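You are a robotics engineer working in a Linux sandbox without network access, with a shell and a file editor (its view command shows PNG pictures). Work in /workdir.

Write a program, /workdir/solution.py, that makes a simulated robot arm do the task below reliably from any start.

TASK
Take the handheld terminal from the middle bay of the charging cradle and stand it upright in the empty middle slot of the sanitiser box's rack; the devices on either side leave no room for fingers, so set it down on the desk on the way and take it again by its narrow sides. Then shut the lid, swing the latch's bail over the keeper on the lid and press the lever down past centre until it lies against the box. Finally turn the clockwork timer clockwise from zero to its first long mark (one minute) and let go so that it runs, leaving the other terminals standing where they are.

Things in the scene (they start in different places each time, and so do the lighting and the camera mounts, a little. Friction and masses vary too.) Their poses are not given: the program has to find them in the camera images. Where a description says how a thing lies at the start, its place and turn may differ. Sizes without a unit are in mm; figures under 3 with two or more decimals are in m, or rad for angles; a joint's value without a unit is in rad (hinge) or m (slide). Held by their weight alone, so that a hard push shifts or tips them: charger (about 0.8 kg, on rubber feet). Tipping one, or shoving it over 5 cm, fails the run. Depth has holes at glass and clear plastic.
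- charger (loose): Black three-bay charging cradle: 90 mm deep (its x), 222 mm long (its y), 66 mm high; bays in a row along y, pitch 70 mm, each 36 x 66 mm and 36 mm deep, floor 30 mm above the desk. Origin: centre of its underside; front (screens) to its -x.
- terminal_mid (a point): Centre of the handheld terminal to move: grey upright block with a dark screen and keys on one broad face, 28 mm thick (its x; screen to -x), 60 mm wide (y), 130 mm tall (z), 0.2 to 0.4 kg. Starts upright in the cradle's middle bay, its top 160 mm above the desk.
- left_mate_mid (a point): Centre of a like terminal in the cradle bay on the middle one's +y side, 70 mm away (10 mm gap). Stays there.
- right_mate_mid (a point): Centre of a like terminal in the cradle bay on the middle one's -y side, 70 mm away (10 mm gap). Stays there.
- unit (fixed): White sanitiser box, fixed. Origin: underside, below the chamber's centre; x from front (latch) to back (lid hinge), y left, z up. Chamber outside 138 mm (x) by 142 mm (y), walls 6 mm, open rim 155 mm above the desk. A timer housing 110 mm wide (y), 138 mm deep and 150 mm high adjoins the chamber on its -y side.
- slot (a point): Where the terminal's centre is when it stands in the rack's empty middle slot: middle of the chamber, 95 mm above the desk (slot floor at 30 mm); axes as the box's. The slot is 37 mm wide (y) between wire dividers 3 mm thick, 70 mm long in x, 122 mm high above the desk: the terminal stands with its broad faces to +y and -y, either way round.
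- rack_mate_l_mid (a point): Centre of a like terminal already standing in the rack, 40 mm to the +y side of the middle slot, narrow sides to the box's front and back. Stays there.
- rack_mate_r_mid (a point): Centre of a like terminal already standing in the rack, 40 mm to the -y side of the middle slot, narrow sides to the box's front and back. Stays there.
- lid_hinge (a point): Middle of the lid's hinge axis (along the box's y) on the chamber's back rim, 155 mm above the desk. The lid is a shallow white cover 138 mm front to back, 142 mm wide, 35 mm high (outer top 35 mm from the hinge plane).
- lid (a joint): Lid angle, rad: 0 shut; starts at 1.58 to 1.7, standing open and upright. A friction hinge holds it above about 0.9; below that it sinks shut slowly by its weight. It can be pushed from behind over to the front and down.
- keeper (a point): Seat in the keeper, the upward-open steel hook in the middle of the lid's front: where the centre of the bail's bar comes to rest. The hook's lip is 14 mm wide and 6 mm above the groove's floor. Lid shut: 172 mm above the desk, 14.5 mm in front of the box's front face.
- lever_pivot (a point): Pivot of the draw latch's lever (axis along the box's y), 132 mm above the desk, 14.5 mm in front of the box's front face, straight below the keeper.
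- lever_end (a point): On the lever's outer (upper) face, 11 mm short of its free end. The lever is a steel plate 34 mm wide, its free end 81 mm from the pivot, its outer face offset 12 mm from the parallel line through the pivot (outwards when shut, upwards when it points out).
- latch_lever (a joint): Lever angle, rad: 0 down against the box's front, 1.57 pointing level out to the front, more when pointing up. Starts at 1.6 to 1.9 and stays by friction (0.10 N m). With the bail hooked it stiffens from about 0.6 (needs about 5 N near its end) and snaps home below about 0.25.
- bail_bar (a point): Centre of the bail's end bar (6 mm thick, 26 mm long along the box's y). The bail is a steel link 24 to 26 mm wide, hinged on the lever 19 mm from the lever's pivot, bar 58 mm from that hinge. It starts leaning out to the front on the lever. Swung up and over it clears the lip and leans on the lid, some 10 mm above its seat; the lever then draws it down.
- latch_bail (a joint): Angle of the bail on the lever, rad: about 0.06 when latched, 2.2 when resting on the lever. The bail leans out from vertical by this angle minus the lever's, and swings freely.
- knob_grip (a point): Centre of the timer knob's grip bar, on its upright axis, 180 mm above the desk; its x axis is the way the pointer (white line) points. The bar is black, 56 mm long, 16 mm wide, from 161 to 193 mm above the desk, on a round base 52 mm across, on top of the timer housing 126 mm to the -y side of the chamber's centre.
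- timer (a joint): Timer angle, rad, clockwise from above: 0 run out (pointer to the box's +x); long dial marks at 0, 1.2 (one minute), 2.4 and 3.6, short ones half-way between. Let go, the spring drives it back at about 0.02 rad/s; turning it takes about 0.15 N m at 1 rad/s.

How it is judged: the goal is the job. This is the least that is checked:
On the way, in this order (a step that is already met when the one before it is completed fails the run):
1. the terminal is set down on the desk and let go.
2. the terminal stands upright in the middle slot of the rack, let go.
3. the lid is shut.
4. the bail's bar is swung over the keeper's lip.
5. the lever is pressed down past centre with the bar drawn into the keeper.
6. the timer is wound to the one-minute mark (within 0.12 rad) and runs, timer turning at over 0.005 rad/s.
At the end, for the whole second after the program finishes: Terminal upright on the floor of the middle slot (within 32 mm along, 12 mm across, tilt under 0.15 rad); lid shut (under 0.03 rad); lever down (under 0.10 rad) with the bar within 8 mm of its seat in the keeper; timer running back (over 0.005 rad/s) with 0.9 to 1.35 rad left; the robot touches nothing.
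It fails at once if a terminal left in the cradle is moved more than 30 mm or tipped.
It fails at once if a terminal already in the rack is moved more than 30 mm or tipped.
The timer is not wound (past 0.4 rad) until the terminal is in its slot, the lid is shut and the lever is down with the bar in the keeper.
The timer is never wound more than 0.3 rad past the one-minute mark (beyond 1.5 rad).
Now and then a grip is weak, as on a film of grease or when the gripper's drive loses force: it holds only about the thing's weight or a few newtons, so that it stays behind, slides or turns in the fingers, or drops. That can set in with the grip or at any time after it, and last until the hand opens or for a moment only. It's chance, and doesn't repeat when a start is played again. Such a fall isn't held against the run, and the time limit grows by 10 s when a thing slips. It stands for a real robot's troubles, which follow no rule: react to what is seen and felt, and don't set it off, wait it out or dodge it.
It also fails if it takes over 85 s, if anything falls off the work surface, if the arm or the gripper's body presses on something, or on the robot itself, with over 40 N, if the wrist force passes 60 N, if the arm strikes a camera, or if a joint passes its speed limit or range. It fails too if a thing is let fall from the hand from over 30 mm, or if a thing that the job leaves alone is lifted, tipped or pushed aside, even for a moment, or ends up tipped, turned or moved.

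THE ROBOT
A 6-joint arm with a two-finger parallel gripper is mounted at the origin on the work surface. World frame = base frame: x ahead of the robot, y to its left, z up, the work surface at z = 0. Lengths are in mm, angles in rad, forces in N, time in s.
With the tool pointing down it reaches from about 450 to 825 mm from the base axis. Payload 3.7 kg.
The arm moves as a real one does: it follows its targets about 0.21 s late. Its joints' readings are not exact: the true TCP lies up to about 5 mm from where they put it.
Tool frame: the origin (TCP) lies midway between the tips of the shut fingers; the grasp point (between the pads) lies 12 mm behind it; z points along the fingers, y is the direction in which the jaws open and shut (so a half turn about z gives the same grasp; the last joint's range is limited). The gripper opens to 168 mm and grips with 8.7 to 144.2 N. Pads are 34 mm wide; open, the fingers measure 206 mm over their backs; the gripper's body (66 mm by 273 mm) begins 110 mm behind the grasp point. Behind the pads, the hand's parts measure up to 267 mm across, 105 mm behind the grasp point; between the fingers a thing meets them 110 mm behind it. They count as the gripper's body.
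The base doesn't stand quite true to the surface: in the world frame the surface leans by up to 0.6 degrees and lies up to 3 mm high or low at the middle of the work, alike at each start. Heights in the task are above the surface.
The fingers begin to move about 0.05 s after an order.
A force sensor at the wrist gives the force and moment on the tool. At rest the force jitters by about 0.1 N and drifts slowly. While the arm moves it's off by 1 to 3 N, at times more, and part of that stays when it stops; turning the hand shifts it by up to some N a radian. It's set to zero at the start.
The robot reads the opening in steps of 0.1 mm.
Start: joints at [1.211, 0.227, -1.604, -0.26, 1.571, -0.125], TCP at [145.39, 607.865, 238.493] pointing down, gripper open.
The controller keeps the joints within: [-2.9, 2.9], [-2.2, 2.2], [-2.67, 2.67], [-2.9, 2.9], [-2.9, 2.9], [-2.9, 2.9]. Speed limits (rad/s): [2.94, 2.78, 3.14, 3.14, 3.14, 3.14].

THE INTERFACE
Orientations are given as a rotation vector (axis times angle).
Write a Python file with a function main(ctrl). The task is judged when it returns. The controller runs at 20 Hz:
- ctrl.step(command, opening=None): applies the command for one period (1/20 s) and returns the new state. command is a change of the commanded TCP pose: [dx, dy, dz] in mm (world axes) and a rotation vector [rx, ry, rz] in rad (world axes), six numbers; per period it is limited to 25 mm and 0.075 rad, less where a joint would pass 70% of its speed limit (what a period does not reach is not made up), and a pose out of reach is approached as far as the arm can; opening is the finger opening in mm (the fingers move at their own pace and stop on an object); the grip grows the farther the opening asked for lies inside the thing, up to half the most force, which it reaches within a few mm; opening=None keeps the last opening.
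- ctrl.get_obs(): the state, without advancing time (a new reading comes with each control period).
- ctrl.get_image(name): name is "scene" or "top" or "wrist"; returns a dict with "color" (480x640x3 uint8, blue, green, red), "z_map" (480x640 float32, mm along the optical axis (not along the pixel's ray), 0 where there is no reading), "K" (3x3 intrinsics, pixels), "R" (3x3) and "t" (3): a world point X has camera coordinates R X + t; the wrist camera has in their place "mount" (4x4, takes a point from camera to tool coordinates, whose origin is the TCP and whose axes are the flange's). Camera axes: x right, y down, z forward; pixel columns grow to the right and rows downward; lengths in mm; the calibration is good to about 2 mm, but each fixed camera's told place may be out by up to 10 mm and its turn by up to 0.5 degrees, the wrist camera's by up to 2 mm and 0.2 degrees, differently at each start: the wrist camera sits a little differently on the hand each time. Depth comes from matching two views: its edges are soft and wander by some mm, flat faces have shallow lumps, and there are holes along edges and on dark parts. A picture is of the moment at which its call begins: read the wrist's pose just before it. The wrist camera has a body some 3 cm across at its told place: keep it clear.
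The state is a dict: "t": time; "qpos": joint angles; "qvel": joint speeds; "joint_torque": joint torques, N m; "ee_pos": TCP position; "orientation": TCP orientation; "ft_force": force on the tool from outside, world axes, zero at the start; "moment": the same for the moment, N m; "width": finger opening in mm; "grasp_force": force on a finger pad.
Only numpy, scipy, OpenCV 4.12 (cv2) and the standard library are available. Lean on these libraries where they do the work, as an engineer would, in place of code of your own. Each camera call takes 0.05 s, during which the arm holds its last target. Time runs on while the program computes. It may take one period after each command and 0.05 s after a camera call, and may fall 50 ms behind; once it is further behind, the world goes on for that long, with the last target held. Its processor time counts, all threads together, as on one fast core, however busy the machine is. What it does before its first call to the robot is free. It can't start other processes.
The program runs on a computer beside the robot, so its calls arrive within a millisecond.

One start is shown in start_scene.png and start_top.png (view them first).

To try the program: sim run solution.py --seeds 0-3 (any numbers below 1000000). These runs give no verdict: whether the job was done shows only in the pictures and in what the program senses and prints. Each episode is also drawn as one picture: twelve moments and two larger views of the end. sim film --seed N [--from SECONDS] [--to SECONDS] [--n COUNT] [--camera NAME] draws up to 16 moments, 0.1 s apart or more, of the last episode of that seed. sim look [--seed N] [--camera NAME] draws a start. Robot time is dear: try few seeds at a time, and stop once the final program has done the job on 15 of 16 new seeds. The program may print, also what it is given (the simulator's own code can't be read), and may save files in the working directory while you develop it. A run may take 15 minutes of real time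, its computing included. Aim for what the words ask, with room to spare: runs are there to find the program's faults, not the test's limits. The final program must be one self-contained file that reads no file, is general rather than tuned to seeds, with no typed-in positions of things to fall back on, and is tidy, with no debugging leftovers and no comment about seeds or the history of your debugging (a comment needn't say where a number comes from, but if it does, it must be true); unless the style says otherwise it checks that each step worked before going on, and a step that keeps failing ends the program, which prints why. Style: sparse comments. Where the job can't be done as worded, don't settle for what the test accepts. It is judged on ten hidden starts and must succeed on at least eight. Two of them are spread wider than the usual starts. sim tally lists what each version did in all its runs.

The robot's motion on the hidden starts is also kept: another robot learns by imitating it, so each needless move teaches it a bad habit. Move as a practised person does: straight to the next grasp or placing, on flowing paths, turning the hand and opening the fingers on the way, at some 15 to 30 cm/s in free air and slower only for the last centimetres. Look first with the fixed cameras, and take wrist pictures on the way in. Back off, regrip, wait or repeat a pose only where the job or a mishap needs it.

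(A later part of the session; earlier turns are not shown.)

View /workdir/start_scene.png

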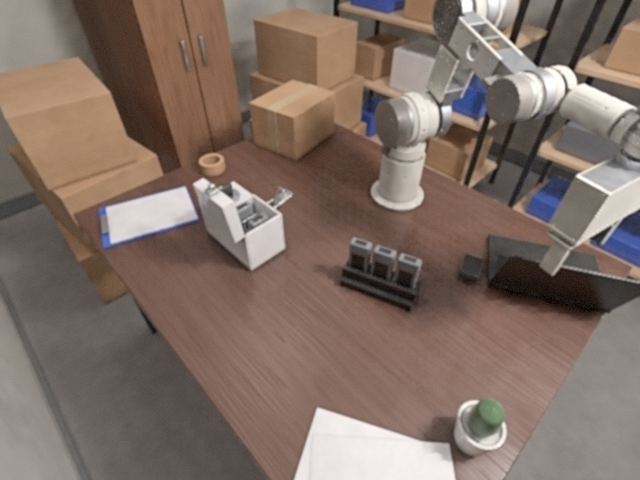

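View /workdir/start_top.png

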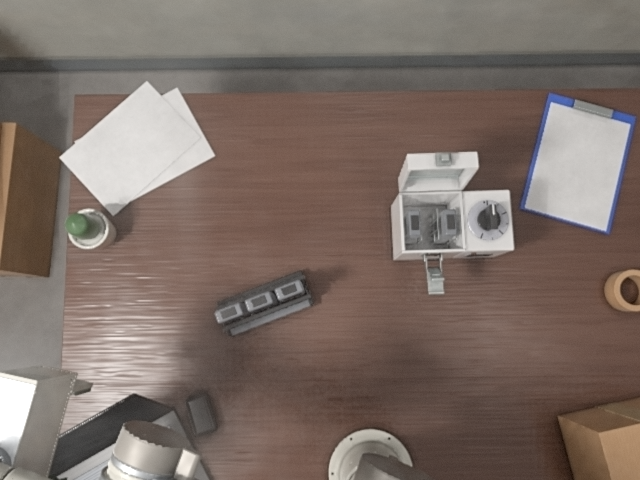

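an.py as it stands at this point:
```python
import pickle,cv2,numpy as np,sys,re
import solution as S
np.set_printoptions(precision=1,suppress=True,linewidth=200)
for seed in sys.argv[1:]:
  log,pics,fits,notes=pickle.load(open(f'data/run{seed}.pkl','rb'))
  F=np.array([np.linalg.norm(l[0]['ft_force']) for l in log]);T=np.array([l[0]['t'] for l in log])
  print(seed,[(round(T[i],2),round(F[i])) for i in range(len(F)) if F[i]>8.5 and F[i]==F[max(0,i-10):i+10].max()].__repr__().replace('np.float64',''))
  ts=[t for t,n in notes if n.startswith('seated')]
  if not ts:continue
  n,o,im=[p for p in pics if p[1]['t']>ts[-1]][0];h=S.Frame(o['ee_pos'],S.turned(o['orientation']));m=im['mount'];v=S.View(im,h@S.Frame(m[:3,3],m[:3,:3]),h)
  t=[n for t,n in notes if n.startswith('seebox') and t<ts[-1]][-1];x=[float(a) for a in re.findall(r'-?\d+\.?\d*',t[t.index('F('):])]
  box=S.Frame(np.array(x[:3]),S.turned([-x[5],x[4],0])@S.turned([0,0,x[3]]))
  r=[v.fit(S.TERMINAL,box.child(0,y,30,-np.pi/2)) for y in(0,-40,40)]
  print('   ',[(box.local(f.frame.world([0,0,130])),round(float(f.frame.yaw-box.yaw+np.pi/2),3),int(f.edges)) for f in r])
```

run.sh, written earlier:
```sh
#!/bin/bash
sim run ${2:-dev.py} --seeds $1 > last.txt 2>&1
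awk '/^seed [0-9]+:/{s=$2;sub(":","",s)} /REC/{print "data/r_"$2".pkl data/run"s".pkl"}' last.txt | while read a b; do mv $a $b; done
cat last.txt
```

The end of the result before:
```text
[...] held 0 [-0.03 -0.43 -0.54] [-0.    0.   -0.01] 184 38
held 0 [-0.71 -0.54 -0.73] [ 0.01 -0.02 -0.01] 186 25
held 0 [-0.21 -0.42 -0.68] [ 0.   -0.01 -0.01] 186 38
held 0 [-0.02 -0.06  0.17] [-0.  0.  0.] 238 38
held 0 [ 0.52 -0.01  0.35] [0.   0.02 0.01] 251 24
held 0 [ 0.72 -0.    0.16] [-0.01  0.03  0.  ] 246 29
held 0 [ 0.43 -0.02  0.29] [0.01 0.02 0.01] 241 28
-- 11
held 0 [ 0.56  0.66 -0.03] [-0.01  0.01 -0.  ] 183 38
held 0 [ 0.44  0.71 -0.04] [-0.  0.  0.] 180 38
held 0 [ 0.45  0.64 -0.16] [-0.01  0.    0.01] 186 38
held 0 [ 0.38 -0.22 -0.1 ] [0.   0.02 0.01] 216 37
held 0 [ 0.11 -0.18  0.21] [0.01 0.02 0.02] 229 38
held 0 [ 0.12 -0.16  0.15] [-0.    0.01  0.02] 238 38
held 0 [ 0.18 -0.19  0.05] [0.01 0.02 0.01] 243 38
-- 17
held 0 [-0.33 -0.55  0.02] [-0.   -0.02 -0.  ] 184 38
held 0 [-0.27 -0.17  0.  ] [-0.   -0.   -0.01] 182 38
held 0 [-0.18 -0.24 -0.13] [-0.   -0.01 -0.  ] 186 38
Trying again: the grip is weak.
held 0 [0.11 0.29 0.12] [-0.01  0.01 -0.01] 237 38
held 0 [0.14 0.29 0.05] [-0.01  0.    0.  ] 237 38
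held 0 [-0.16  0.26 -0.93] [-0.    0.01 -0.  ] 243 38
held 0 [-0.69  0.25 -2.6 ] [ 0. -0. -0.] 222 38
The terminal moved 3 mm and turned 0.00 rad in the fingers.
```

```bash
cd /workdir && md5sum solution.py; grep -c note solution.py; sim run solution.py --seeds 400-403
```

```text
6932e96f542f7ad79f04c9b4630cf30b  solution.py
0
seed 400: ran (29.02 s, 0.07 s of it while the program computed)
  peaks (forces smoothed over 0.04 s; joint_speed as a share of its limit): {'wrist_N': 18.09, 'joint_speed': 0.57}
  printed:
    Done.
seed 401: ran (30.57 s, 0.07 s of it while the program computed)
  peaks (forces smoothed over 0.04 s; joint_speed as a share of its limit): {'wrist_N': 11.87, 'joint_speed': 0.57}
  printed:
    The terminal moved 40 mm and turned 0.00 rad in the fingers.
    Trying again: the terminal slipped out of the fingers.
    Done.
seed 402: ran (29.31 s, 0.21 s of it while the program computed)
  peaks (forces smoothed over 0.04 s; joint_speed as a share of its limit): {'wrist_N': 19.7, 'joint_speed': 0.57}
  printed:
    Done.
seed 403: ran (29.26 s, 0.11 s of it while the program computed)
  peaks (forces smoothed over 0.04 s; joint_speed as a share of its limit): {'wrist_N': 12.52, 'joint_speed': 0.57}
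  printed:
    The terminal moved 3 mm and turned 0.00 rad in the fingers.
    Done.
seed 400 drawn, picture: /workdir/pics/film_88_400.png
seed 401 drawn, picture: /workdir/pics/film_88_401.png
seed 402 drawn, picture: /workdir/pics/film_88_402.png
seed 403 drawn, picture: /workdir/pics/film_88_403.png
4 run
```

```bash
cd /workdir && sim film --seed 401 --from 3 --to 12 --n 16
```

```bash
cd /workdir && sim run solution.py --seeds 404-407
```

View /workdir/pics/film_88_401.png

```text
picture: /workdir/pics/part_2_401.png
```

```text
seed 404: ran (15.13 s, 0.23 s of it while the program computed)
  peaks (forces smoothed over 0.04 s; joint_speed as a share of its limit): {'wrist_N': 50.43, 'joint_speed': 0.5}
  printed:
    The terminal moved 3 mm and turned 0.05 rad in the fingers.
    Trying again: the terminal caught on the rack.
    Trying again: the hand ran into something.
    Stopped: the hand is blocked while it carries the terminal.
seed 405: ran (28.99 s, 0.14 s of it while the program computed)
  peaks (forces smoothed over 0.04 s; joint_speed as a share of its limit): {'wrist_N': 17.24, 'joint_speed': 0.57}
  printed:
    Done.
seed 406: ran (29.02 s, 0.17 s of it while the program computed)
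  peaks (forces smoothed over 0.04 s; joint_speed as a share of its limit): {'wrist_N': 16.43, 'joint_speed': 0.57}
  printed:
    Done.
seed 407: ran (29.26 s, 0.21 s of it while the program computed)
  peaks (forces smoothed over 0.04 s; joint_speed as a share of its limit): {'wrist_N': 18.68, 'joint_speed': 0.57}
  printed:
    Done.
seed 404 drawn, picture: /workdir/pics/film_92_404.png
seed 405 drawn, picture: /workdir/pics/film_92_405.png
seed 406 drawn, picture: /workdir/pics/film_92_406.png
seed 407 drawn, picture: /workdir/pics/film_92_407.png
4 run
```

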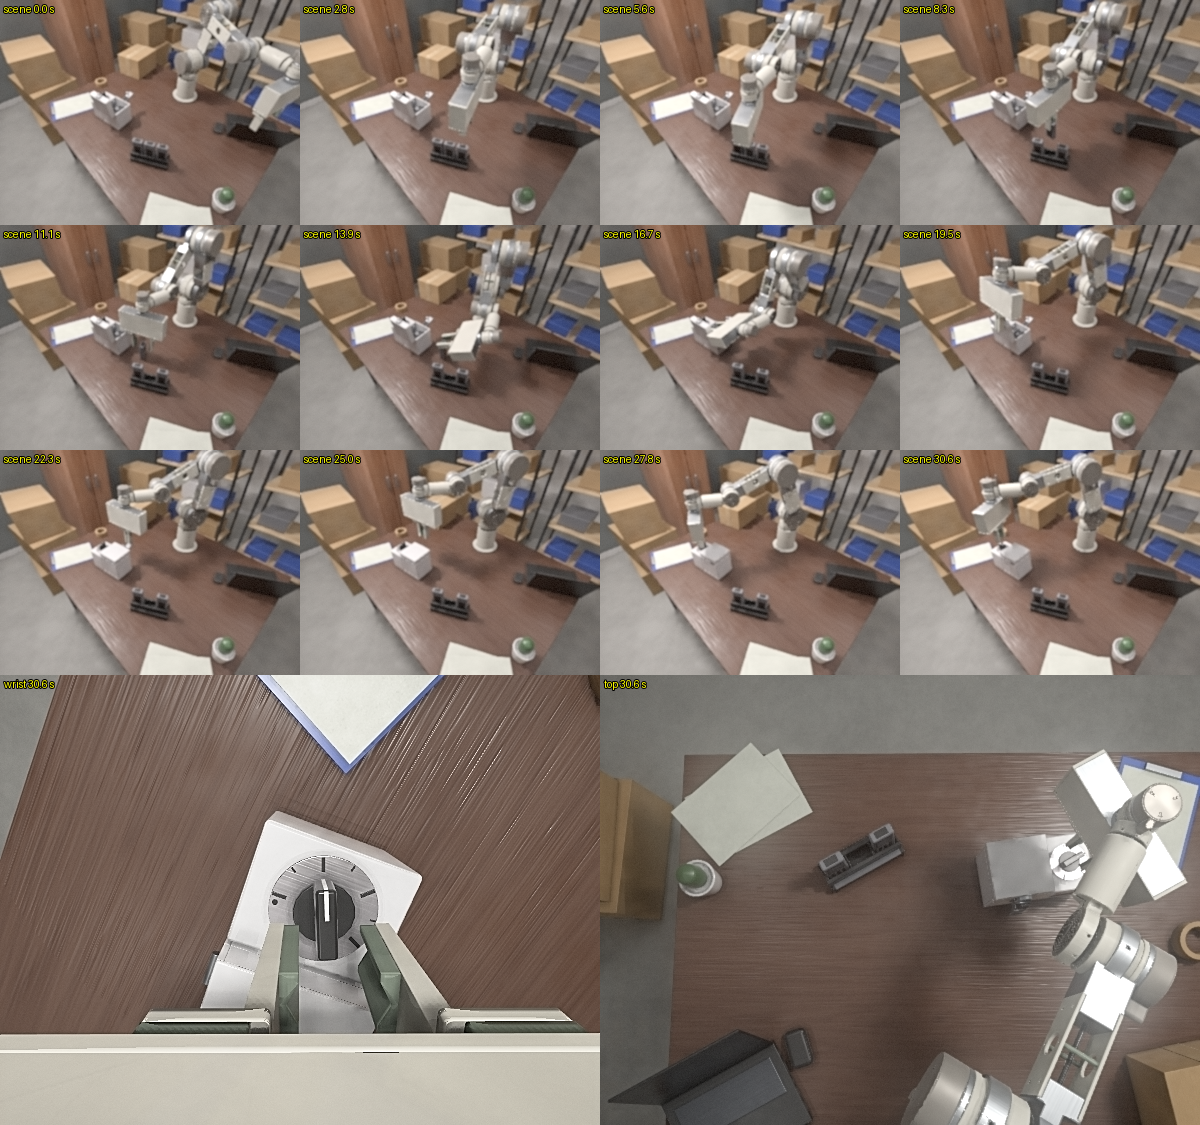

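```bash
cd /workdir && sim film --seed 404 --from 11.5 --to 14.2 --n 16 --camera wrist; sim film --seed 404 --from 12 --to 14.2 --n 8 --camera top; ls -t pics | head -3
```

```text
picture: /workdir/pics/part_3_404.png
picture: /workdir/pics/part_4_404.png
part_4_404.png
part_3_404.png
film_92_407.png
```

View /workdir/pics/part_3_404.png

View /workdir/pics/part_4_404.png

```bash
cd /workdir && ./run.sh 404 | grep -v 'lever '; python3 an.py 404
```

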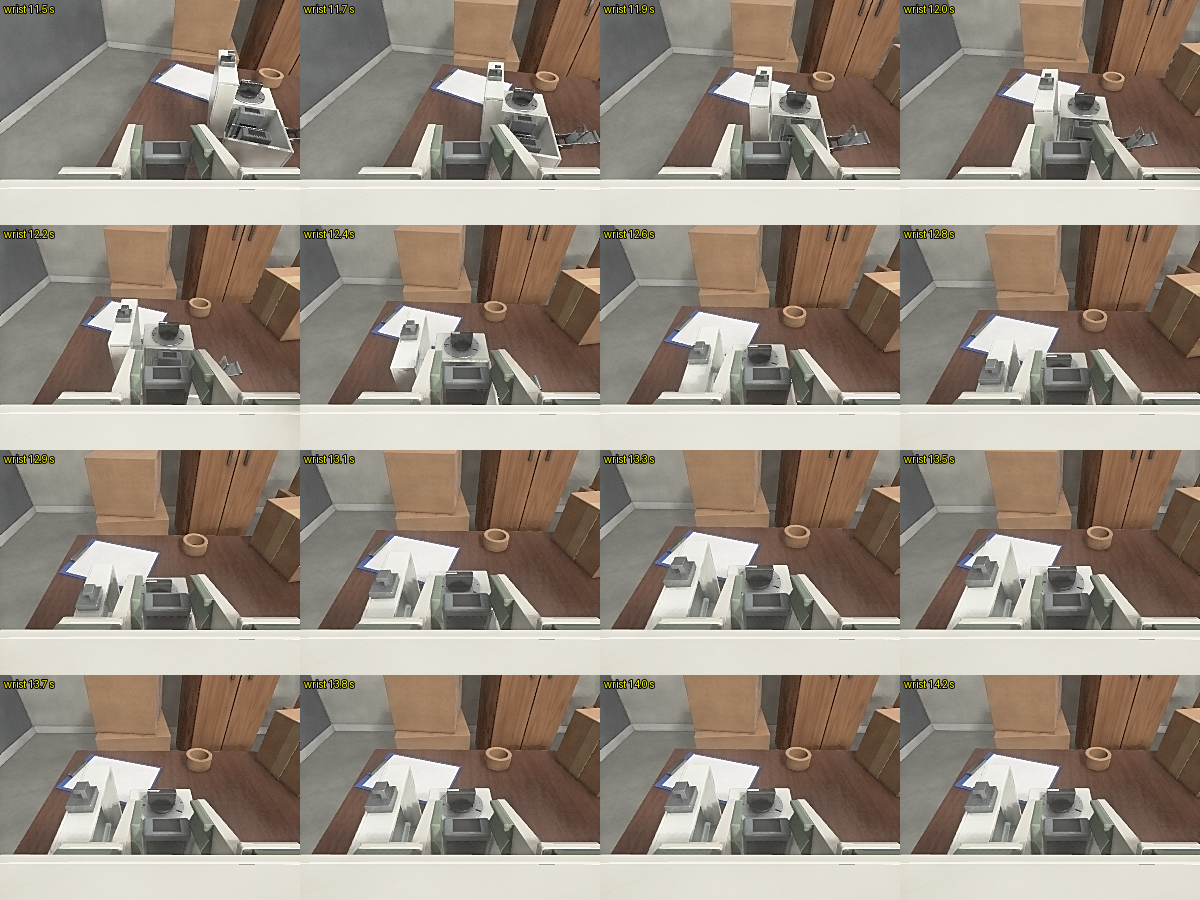

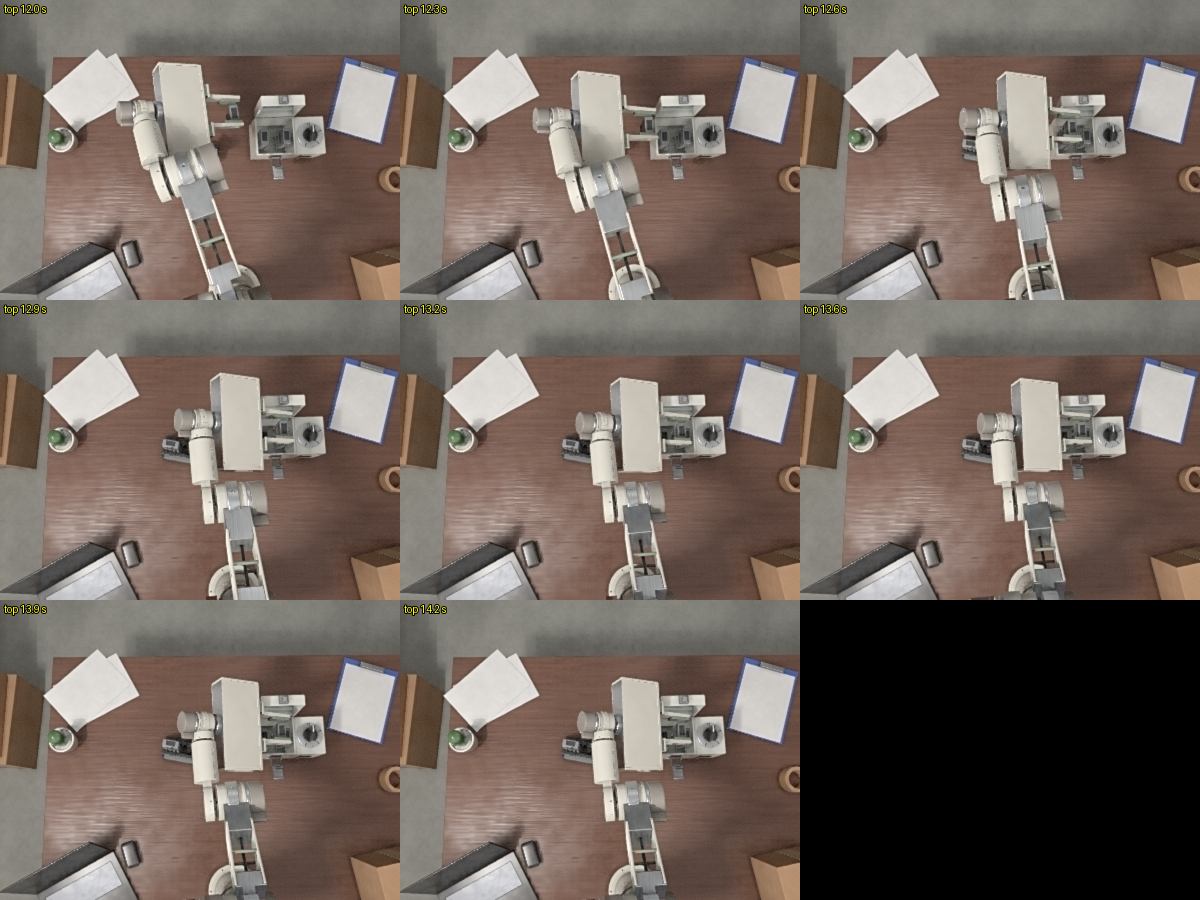

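```text
seed 404: ran (28.17 s, 0.23 s of it while the program computed)
  peaks (forces smoothed over 0.04 s; joint_speed as a share of its limit): {'wrist_N': 19.08, 'joint_speed': 0.54}
  printed:
    0.00 survey F([ 571.8 -140.     0. ],0.028,[0. 0.]) F([532. 168.   0.],-0.192,[0. 0.]) F([762. 106.   0.],-1.243,[0. 0.])
    3.12 term [  0.566  -1.228 130.103] [ 0.     0.    -0.014] 172 38
    4.33 hold [0.873 0.681 2.403] 27.740 72.023
    4.83 held 0 [ 0.124  0.222 -0.154] [-0.004  0.018 -0.   ] 181 38
    5.97 held 0 [ 0.118  0.209 -0.321] [-0.007  0.009 -0.006] 185 38
    6.33 held 0 [ 0.133  0.256 -0.178] [-0.004  0.004 -0.005] 183 38
    7.33 down [0.119 0.817 0.031]
    9.78 term [ -1.891  -0.211 130.226] [-0.     0.     0.004] 250 38
    9.88 seebox [-4.102 -0.424 -1.071] -0.023 161 38 F([ 574.1 -143.1   -1.1],0.005,[-0.015 -0.009])
    10.43 hold [-0.047  0.007  0.421] 59.130 72.101
    11.72 held 0 [-0.078  0.008 -0.1  ] [-0.003 -0.001  0.004] 254 38
    11.72 seebox [-1.537 -1.376  1.046] -0.017 287 49 F([ 576.7 -144.     1. ],0.011,[-0.015 -0.009])
    12.22 held 0 [ 0.067  0.002 -0.109] [-0.002  0.002 -0.003] 245 38
    12.93 held 0 [-0.166  0.014 -0.119] [-0.006 -0.003  0.004] 241 38
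    13.53 held 0 [-0.226  0.034  0.114] [-0.007  0.001 -0.001] 238 38
    14.68 seated [ 0.207  0.329 -0.169]
    15.18 term [ -0.179   0.487 129.93 ] [-0.009 -0.014  0.009] 204 38
    18.48 lid 189.825
    18.48 seebox [ 1.05  -3.107  1.065] -0.005 283 108 F([ 577.7 -147.1    2.1],0.006,[-0.013 -0.003])
    19.93 bar 0 1105
    21.48 home 5.085
    22.27 latched 0 0
    23.02 seebox [ 1.997 -0.617 -0.383] 0.006 347 191 F([ 579.7 -147.7    1.7],0.012,[-0.014 -0.003])
    23.02 knob 1859 [-0.629  0.222] 0.011
    26.82 knob 1460 [-1.444 -0.443] 1.198
    26.82 >>> Done.
    REC 6b3d4a 26.825
seed 404 drawn, picture: /workdir/pics/film_93_404.png
1 run
404 [((4.38), 12), ((25.02), 20), ((25.82), 9)]
    [(array([ -1.3,  -0.4, 161.3]), 0.009, 38), (array([ -2.1, -41.7, 161.2]), 0.012, 38), (array([ -2.1,  37.9, 161.2]), 0.003, 23)]
```

```bash
cd /workdir && sim film --seed 404 --from 11.5 --to 14.2 --n 16 --camera wrist; python3 - <<'E'
import cv2,numpy as np,glob,os
a=cv2.imread('pics/part_3_404.png');b=cv2.imread(max(glob.glob('pics/part_*_404.png'),key=os.path.getmtime))
def t(im,k):
    r,c=divmod(k,4);x=cv2.resize(im[r*225+95:r*225+185,c*300+115:c*300+215],None,fx=2.6,fy=2.6,interpolation=cv2.INTER_CUBIC)
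    x=cv2.convertScaleAbs(x,alpha=1.4);cv2.putText(x,f'{11.5+.18*k:.1f}',(2,14),0,.5,(0,0,255),1);return x
rows=[]
for ks in ((0,3,4,5,6,7),(8,9,10,11,12,14)):
    rows+=[np.hstack([t(im,k) for k in ks]) for im in(a,b)]
cv2.imwrite('a.png',np.vstack(rows))
E
cat tr.py; python3 tr.py 404 12.1 14.8
```

View /workdir/a.png

```text
picture: /workdir/pics/part_5_404.png
import pickle,numpy as np,sys
np.set_printoptions(precision=1,suppress=True,linewidth=200)
log,pics,fits,notes=pickle.load(open(f'data/run{sys.argv[1]}.pkl','rb'))
a,b=float(sys.argv[2]),float(sys.argv[3]);st=int(sys.argv[4]) if len(sys.argv)>4 else 1
p0=pics[0][1]['ee_pos']
for o,c,w in [l for l in log if a<=l[0]['t']<=b][::st]:print(f"{o['t']:.2f}",o['ee_pos'],c+p0-o['ee_pos'],'F',o['ft_force'],f"w {o['width']:.1f}/{w} g {o['grasp_force']:.1f}")
12.12 [581.4 -52.4 313.5] [ -8.1 -54.7  -2.6] F [-2.5  0.9 -1.5] w 59.1/52.0 g 72.1
12.18 [579.6 -64.8 313.9] [ -6.5 -55.8  -2.9] F [ 0.3  0.2 -2.3] w 59.1/52.0 g 72.1
12.22 [578.4 -77.8 314.1] [ -5.6 -55.3  -3. ] F [-0.3 -0.4 -1.3] w 59.1/52.0 g 72.1
12.32 [ 576.4 -104.1  313.8] [ -4.  -43.7  -2.6] F [ 1.  -1.7 -2.2] w 59.1/52.0 g 72.1
12.38 [ 575.2 -115.3  313.5] [ -3.  -43.5  -2.2] F [-0.2 -2.  -3.9] w 59.1/52.0 g 72.1
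12.43 [ 575.  -125.4  313.6] [ -2.8 -36.9  -3.6] F [ 0.8 -0.2 -3.5] w 59.1/52.0 g 72.1
12.47 [ 574.9 -135.3  313.8] [ -2.6 -27.3  -7.3] F [ 0.2 -0.2 -1.5] w 59.1/52.0 g 72.1
12.53 [ 574.2 -144.3  313.2] [ -1.9 -18.3 -11.9] F [ 0.1 -3.  -1.9] w 59.1/52.0 g 72.1
12.57 [ 573.3 -151.2  312. ] [ -0.9 -11.3 -17.2] F [-0.  -2.6 -1.9] w 59.1/52.0 g 72.1
12.62 [ 572.9 -155.9  310.1] [ -0.4  -6.6 -22.6] F [-0.9 -2.  -0.9] w 59.1/52.0 g 72.1
12.68 [ 572.9 -158.5  307.2] [ -0.3  -3.9 -27.1] F [-0.5 -1.6 -1. ] w 59.1/52.0 g 72.1
12.72 [ 573.1 -159.9  302.8] [ -0.4  -2.5 -29.9] F [ 0.3 -0.7 -1.6] w 59.1/52.0 g 72.1
12.78 [ 573.3 -160.5  297. ] [ -0.4  -1.8 -30.7] F [ 0.6 -0.5 -2.4] w 59.1/52.0 g 72.1
12.82 [ 573.4 -160.8  290.4] [ -0.5  -1.5 -29.4] F [ 1.2 -0.5 -2. ] w 59.1/52.0 g 72.1
12.88 [ 573.5 -160.9  283.5] [ -0.5  -1.4 -25.9] F [ 0.6  0.1 -3.4] w 59.1/52.0 g 72.1
12.93 [ 573.5 -160.9  276.8] [ -0.5  -1.3 -20.5] F [ 0.8  0.1 -3.7] w 59.1/52.0 g 72.1
13.03 [ 573.2 -161.   265.8] [ -0.2  -1.2 -11.7] F [-0.1  0.1 -3.1] w 59.1/52.0 g 72.1
13.07 [ 573.2 -161.1  262.4] [ -0.1  -1.1 -14. ] F [-0.  -0.1 -3.4] w 59.1/52.0 g 72.1
13.12 [ 573.4 -161.2  260. ] [ -0.2  -0.9 -17.2] F [-0.1 -0.1 -2.5] w 59.1/52.0 g 72.1
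13.18 [ 573.8 -161.3  258. ] [ -0.5  -0.7 -21.5] F [ 0.7 -0.  -1.9] w 59.1/52.0 g 72.1
13.22 [ 574.1 -161.5  254.9] [ -0.7  -0.5 -25.4] F [ 0.6 -0.7 -1.1] w 59.1/52.0 g 72.1
13.28 [ 574.3 -161.5  250.3] [ -0.8  -0.4 -28.2] F [ 0.4 -0.3 -1.2] w 59.1/52.0 g 72.1
13.32 [ 574.3 -161.6  244.4] [ -0.6  -0.3 -29.9] F [ 0.5 -0.3 -2.3] w 59.1/52.0 g 72.1
13.38 [ 574.3 -161.6  237.9] [ -0.5  -0.2 -30.6] F [ 0.5 -0.7 -2.5] w 59.1/52.0 g 72.1
13.43 [ 574.3 -161.6  231. ] [ -0.5  -0.2 -30.5] F [-0.3 -0.5 -1.6] w 59.1/52.0 g 72.1
13.47 [ 574.4 -161.6  223.8] [ -0.5  -0.1 -29.4] F [ 0.  -0.5 -2. ] w 59.1/52.0 g 72.1
13.53 [ 574.4 -161.6  216.6] [ -0.4  -0.1 -27.2] F [ 0.4 -0.2 -3.7] w 59.1/52.0 g 72.1
13.62 [ 574.2 -161.6  203. ] [ -0.1   0.  -19.8] F [ 0.5  0.1 -3.2] w 59.1/52.0 g 72.1
13.68 [ 574.  -161.6  197.4] [  0.2   0.1 -18.8] F [-0.4 -0.2 -4.4] w 59.1/52.0 g 72.1
13.72 [ 574.1 -161.6  193. ] [  0.1   0.1 -17.2] F [ 0.6  0.4 -3. ] w 59.1/52.0 g 72.1
13.78 [ 574.4 -161.6  189.1] [ -0.2   0.1 -16.3] F [ 1.  -0.5 -2.1] w 59.1/52.0 g 72.1
13.82 [ 574.5 -161.6  185.2] [ -0.3   0.1 -15.2] F [ 1.1  0.4 -2.4] w 59.1/52.0 g 72.1
13.88 [ 574.5 -161.6  181.4] [ -0.2   0.1 -13.8] F [ 0.2 -0.6 -2.9] w 59.1/52.0 g 72.1
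13.93 [ 574.5 -161.6  177.8] [ -0.1   0.1 -11.9] F [ 0.9 -0.  -2.9] w 59.1/52.0 g 72.1
13.97 [ 574.4 -161.6  174.5] [-0.1  0.1 -9.2] F [ 0.4 -0.3 -2.7] w 59.1/52.0 g 72.1
14.03 [ 574.4 -161.6  171.7] [-0.   0.2 -6.4] F [ 0.1 -0.7 -3.1] w 59.1/52.0 g 72.1
14.07 [ 574.3 -161.6  169.4] [ 0.1  0.2 -4.1] F [-0.2 -0.4 -3. ] w 59.1/52.0 g 72.1
14.12 [ 574.2 -161.6  167.9] [ 0.1  0.2 -3. ] F [-0.  -0.  -2.9] w 59.1/52.0 g 72.1
14.18 [ 574.2 -161.6  167.1] [ 0.1  0.2 -2.6] F [-0.   0.  -2.8] w 59.1/52.0 g 72.1
14.22 [ 574.4 -161.6  166.8] [-0.   0.2 -2.7] F [ 0.2 -0.1 -2.3] w 59.1/52.0 g 72.1
14.28 [ 574.6 -161.5  166.6] [-0.2  0.1 -2.9] F [ 0.2 -0.2 -2.2] w 59.1/52.0 g 72.1
14.32 [ 574.7 -161.4  166.5] [-0.3  0.  -3.1] F [ 0.2 -0.  -2.3] w 59.1/52.0 g 72.1
14.38 [ 574.7 -161.4  166.1] [-0.3 -0.  -3.2] F [ 0.4  0.  -2.3] w 59.1/52.0 g 72.1
14.43 [ 574.7 -161.3  165.6] [-0.3 -0.1 -3.1] F [ 0.2 -0.1 -2.4] w 59.1/52.0 g 72.1
14.47 [ 574.7 -161.3  165. ] [-0.3 -0.1 -2.9] F [ 0.2 -0.2 -2.4] w 59.1/52.0 g 72.1
14.53 [ 574.6 -161.3  164.4] [-0.2 -0.1 -2.7] F [ 0.2 -0.  -2.6] w 59.1/52.0 g 72.1
14.57 [ 574.6 -161.3  163.8] [-0.1 -0.1 -2.5] F [ 0.1 -0.1 -2.5] w 59.1/52.0 g 72.1
14.62 [ 574.5 -161.3  163.3] [-0.1 -0.1 -2.4] F [ 0.1 -0.1 -2.5] w 59.1/52.0 g 72.1
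14.68 [ 574.6 -161.3  163.2] [-0.2 -0.1 -2.7] F [-1.6  0.6  3.2] w 59.1/52.0 g 72.1
14.72 [ 574.8 -161.4  163.2] [-0.1  0.1 -0. ] F [-1.8  0.6  4.4] w 59.1/76 g 72.1
14.78 [ 574.7 -161.4  162.7] [-0.1  0.1  0.4] F [-0.1 -0.3 -1.3] w 62.6/76 g 0.0
```

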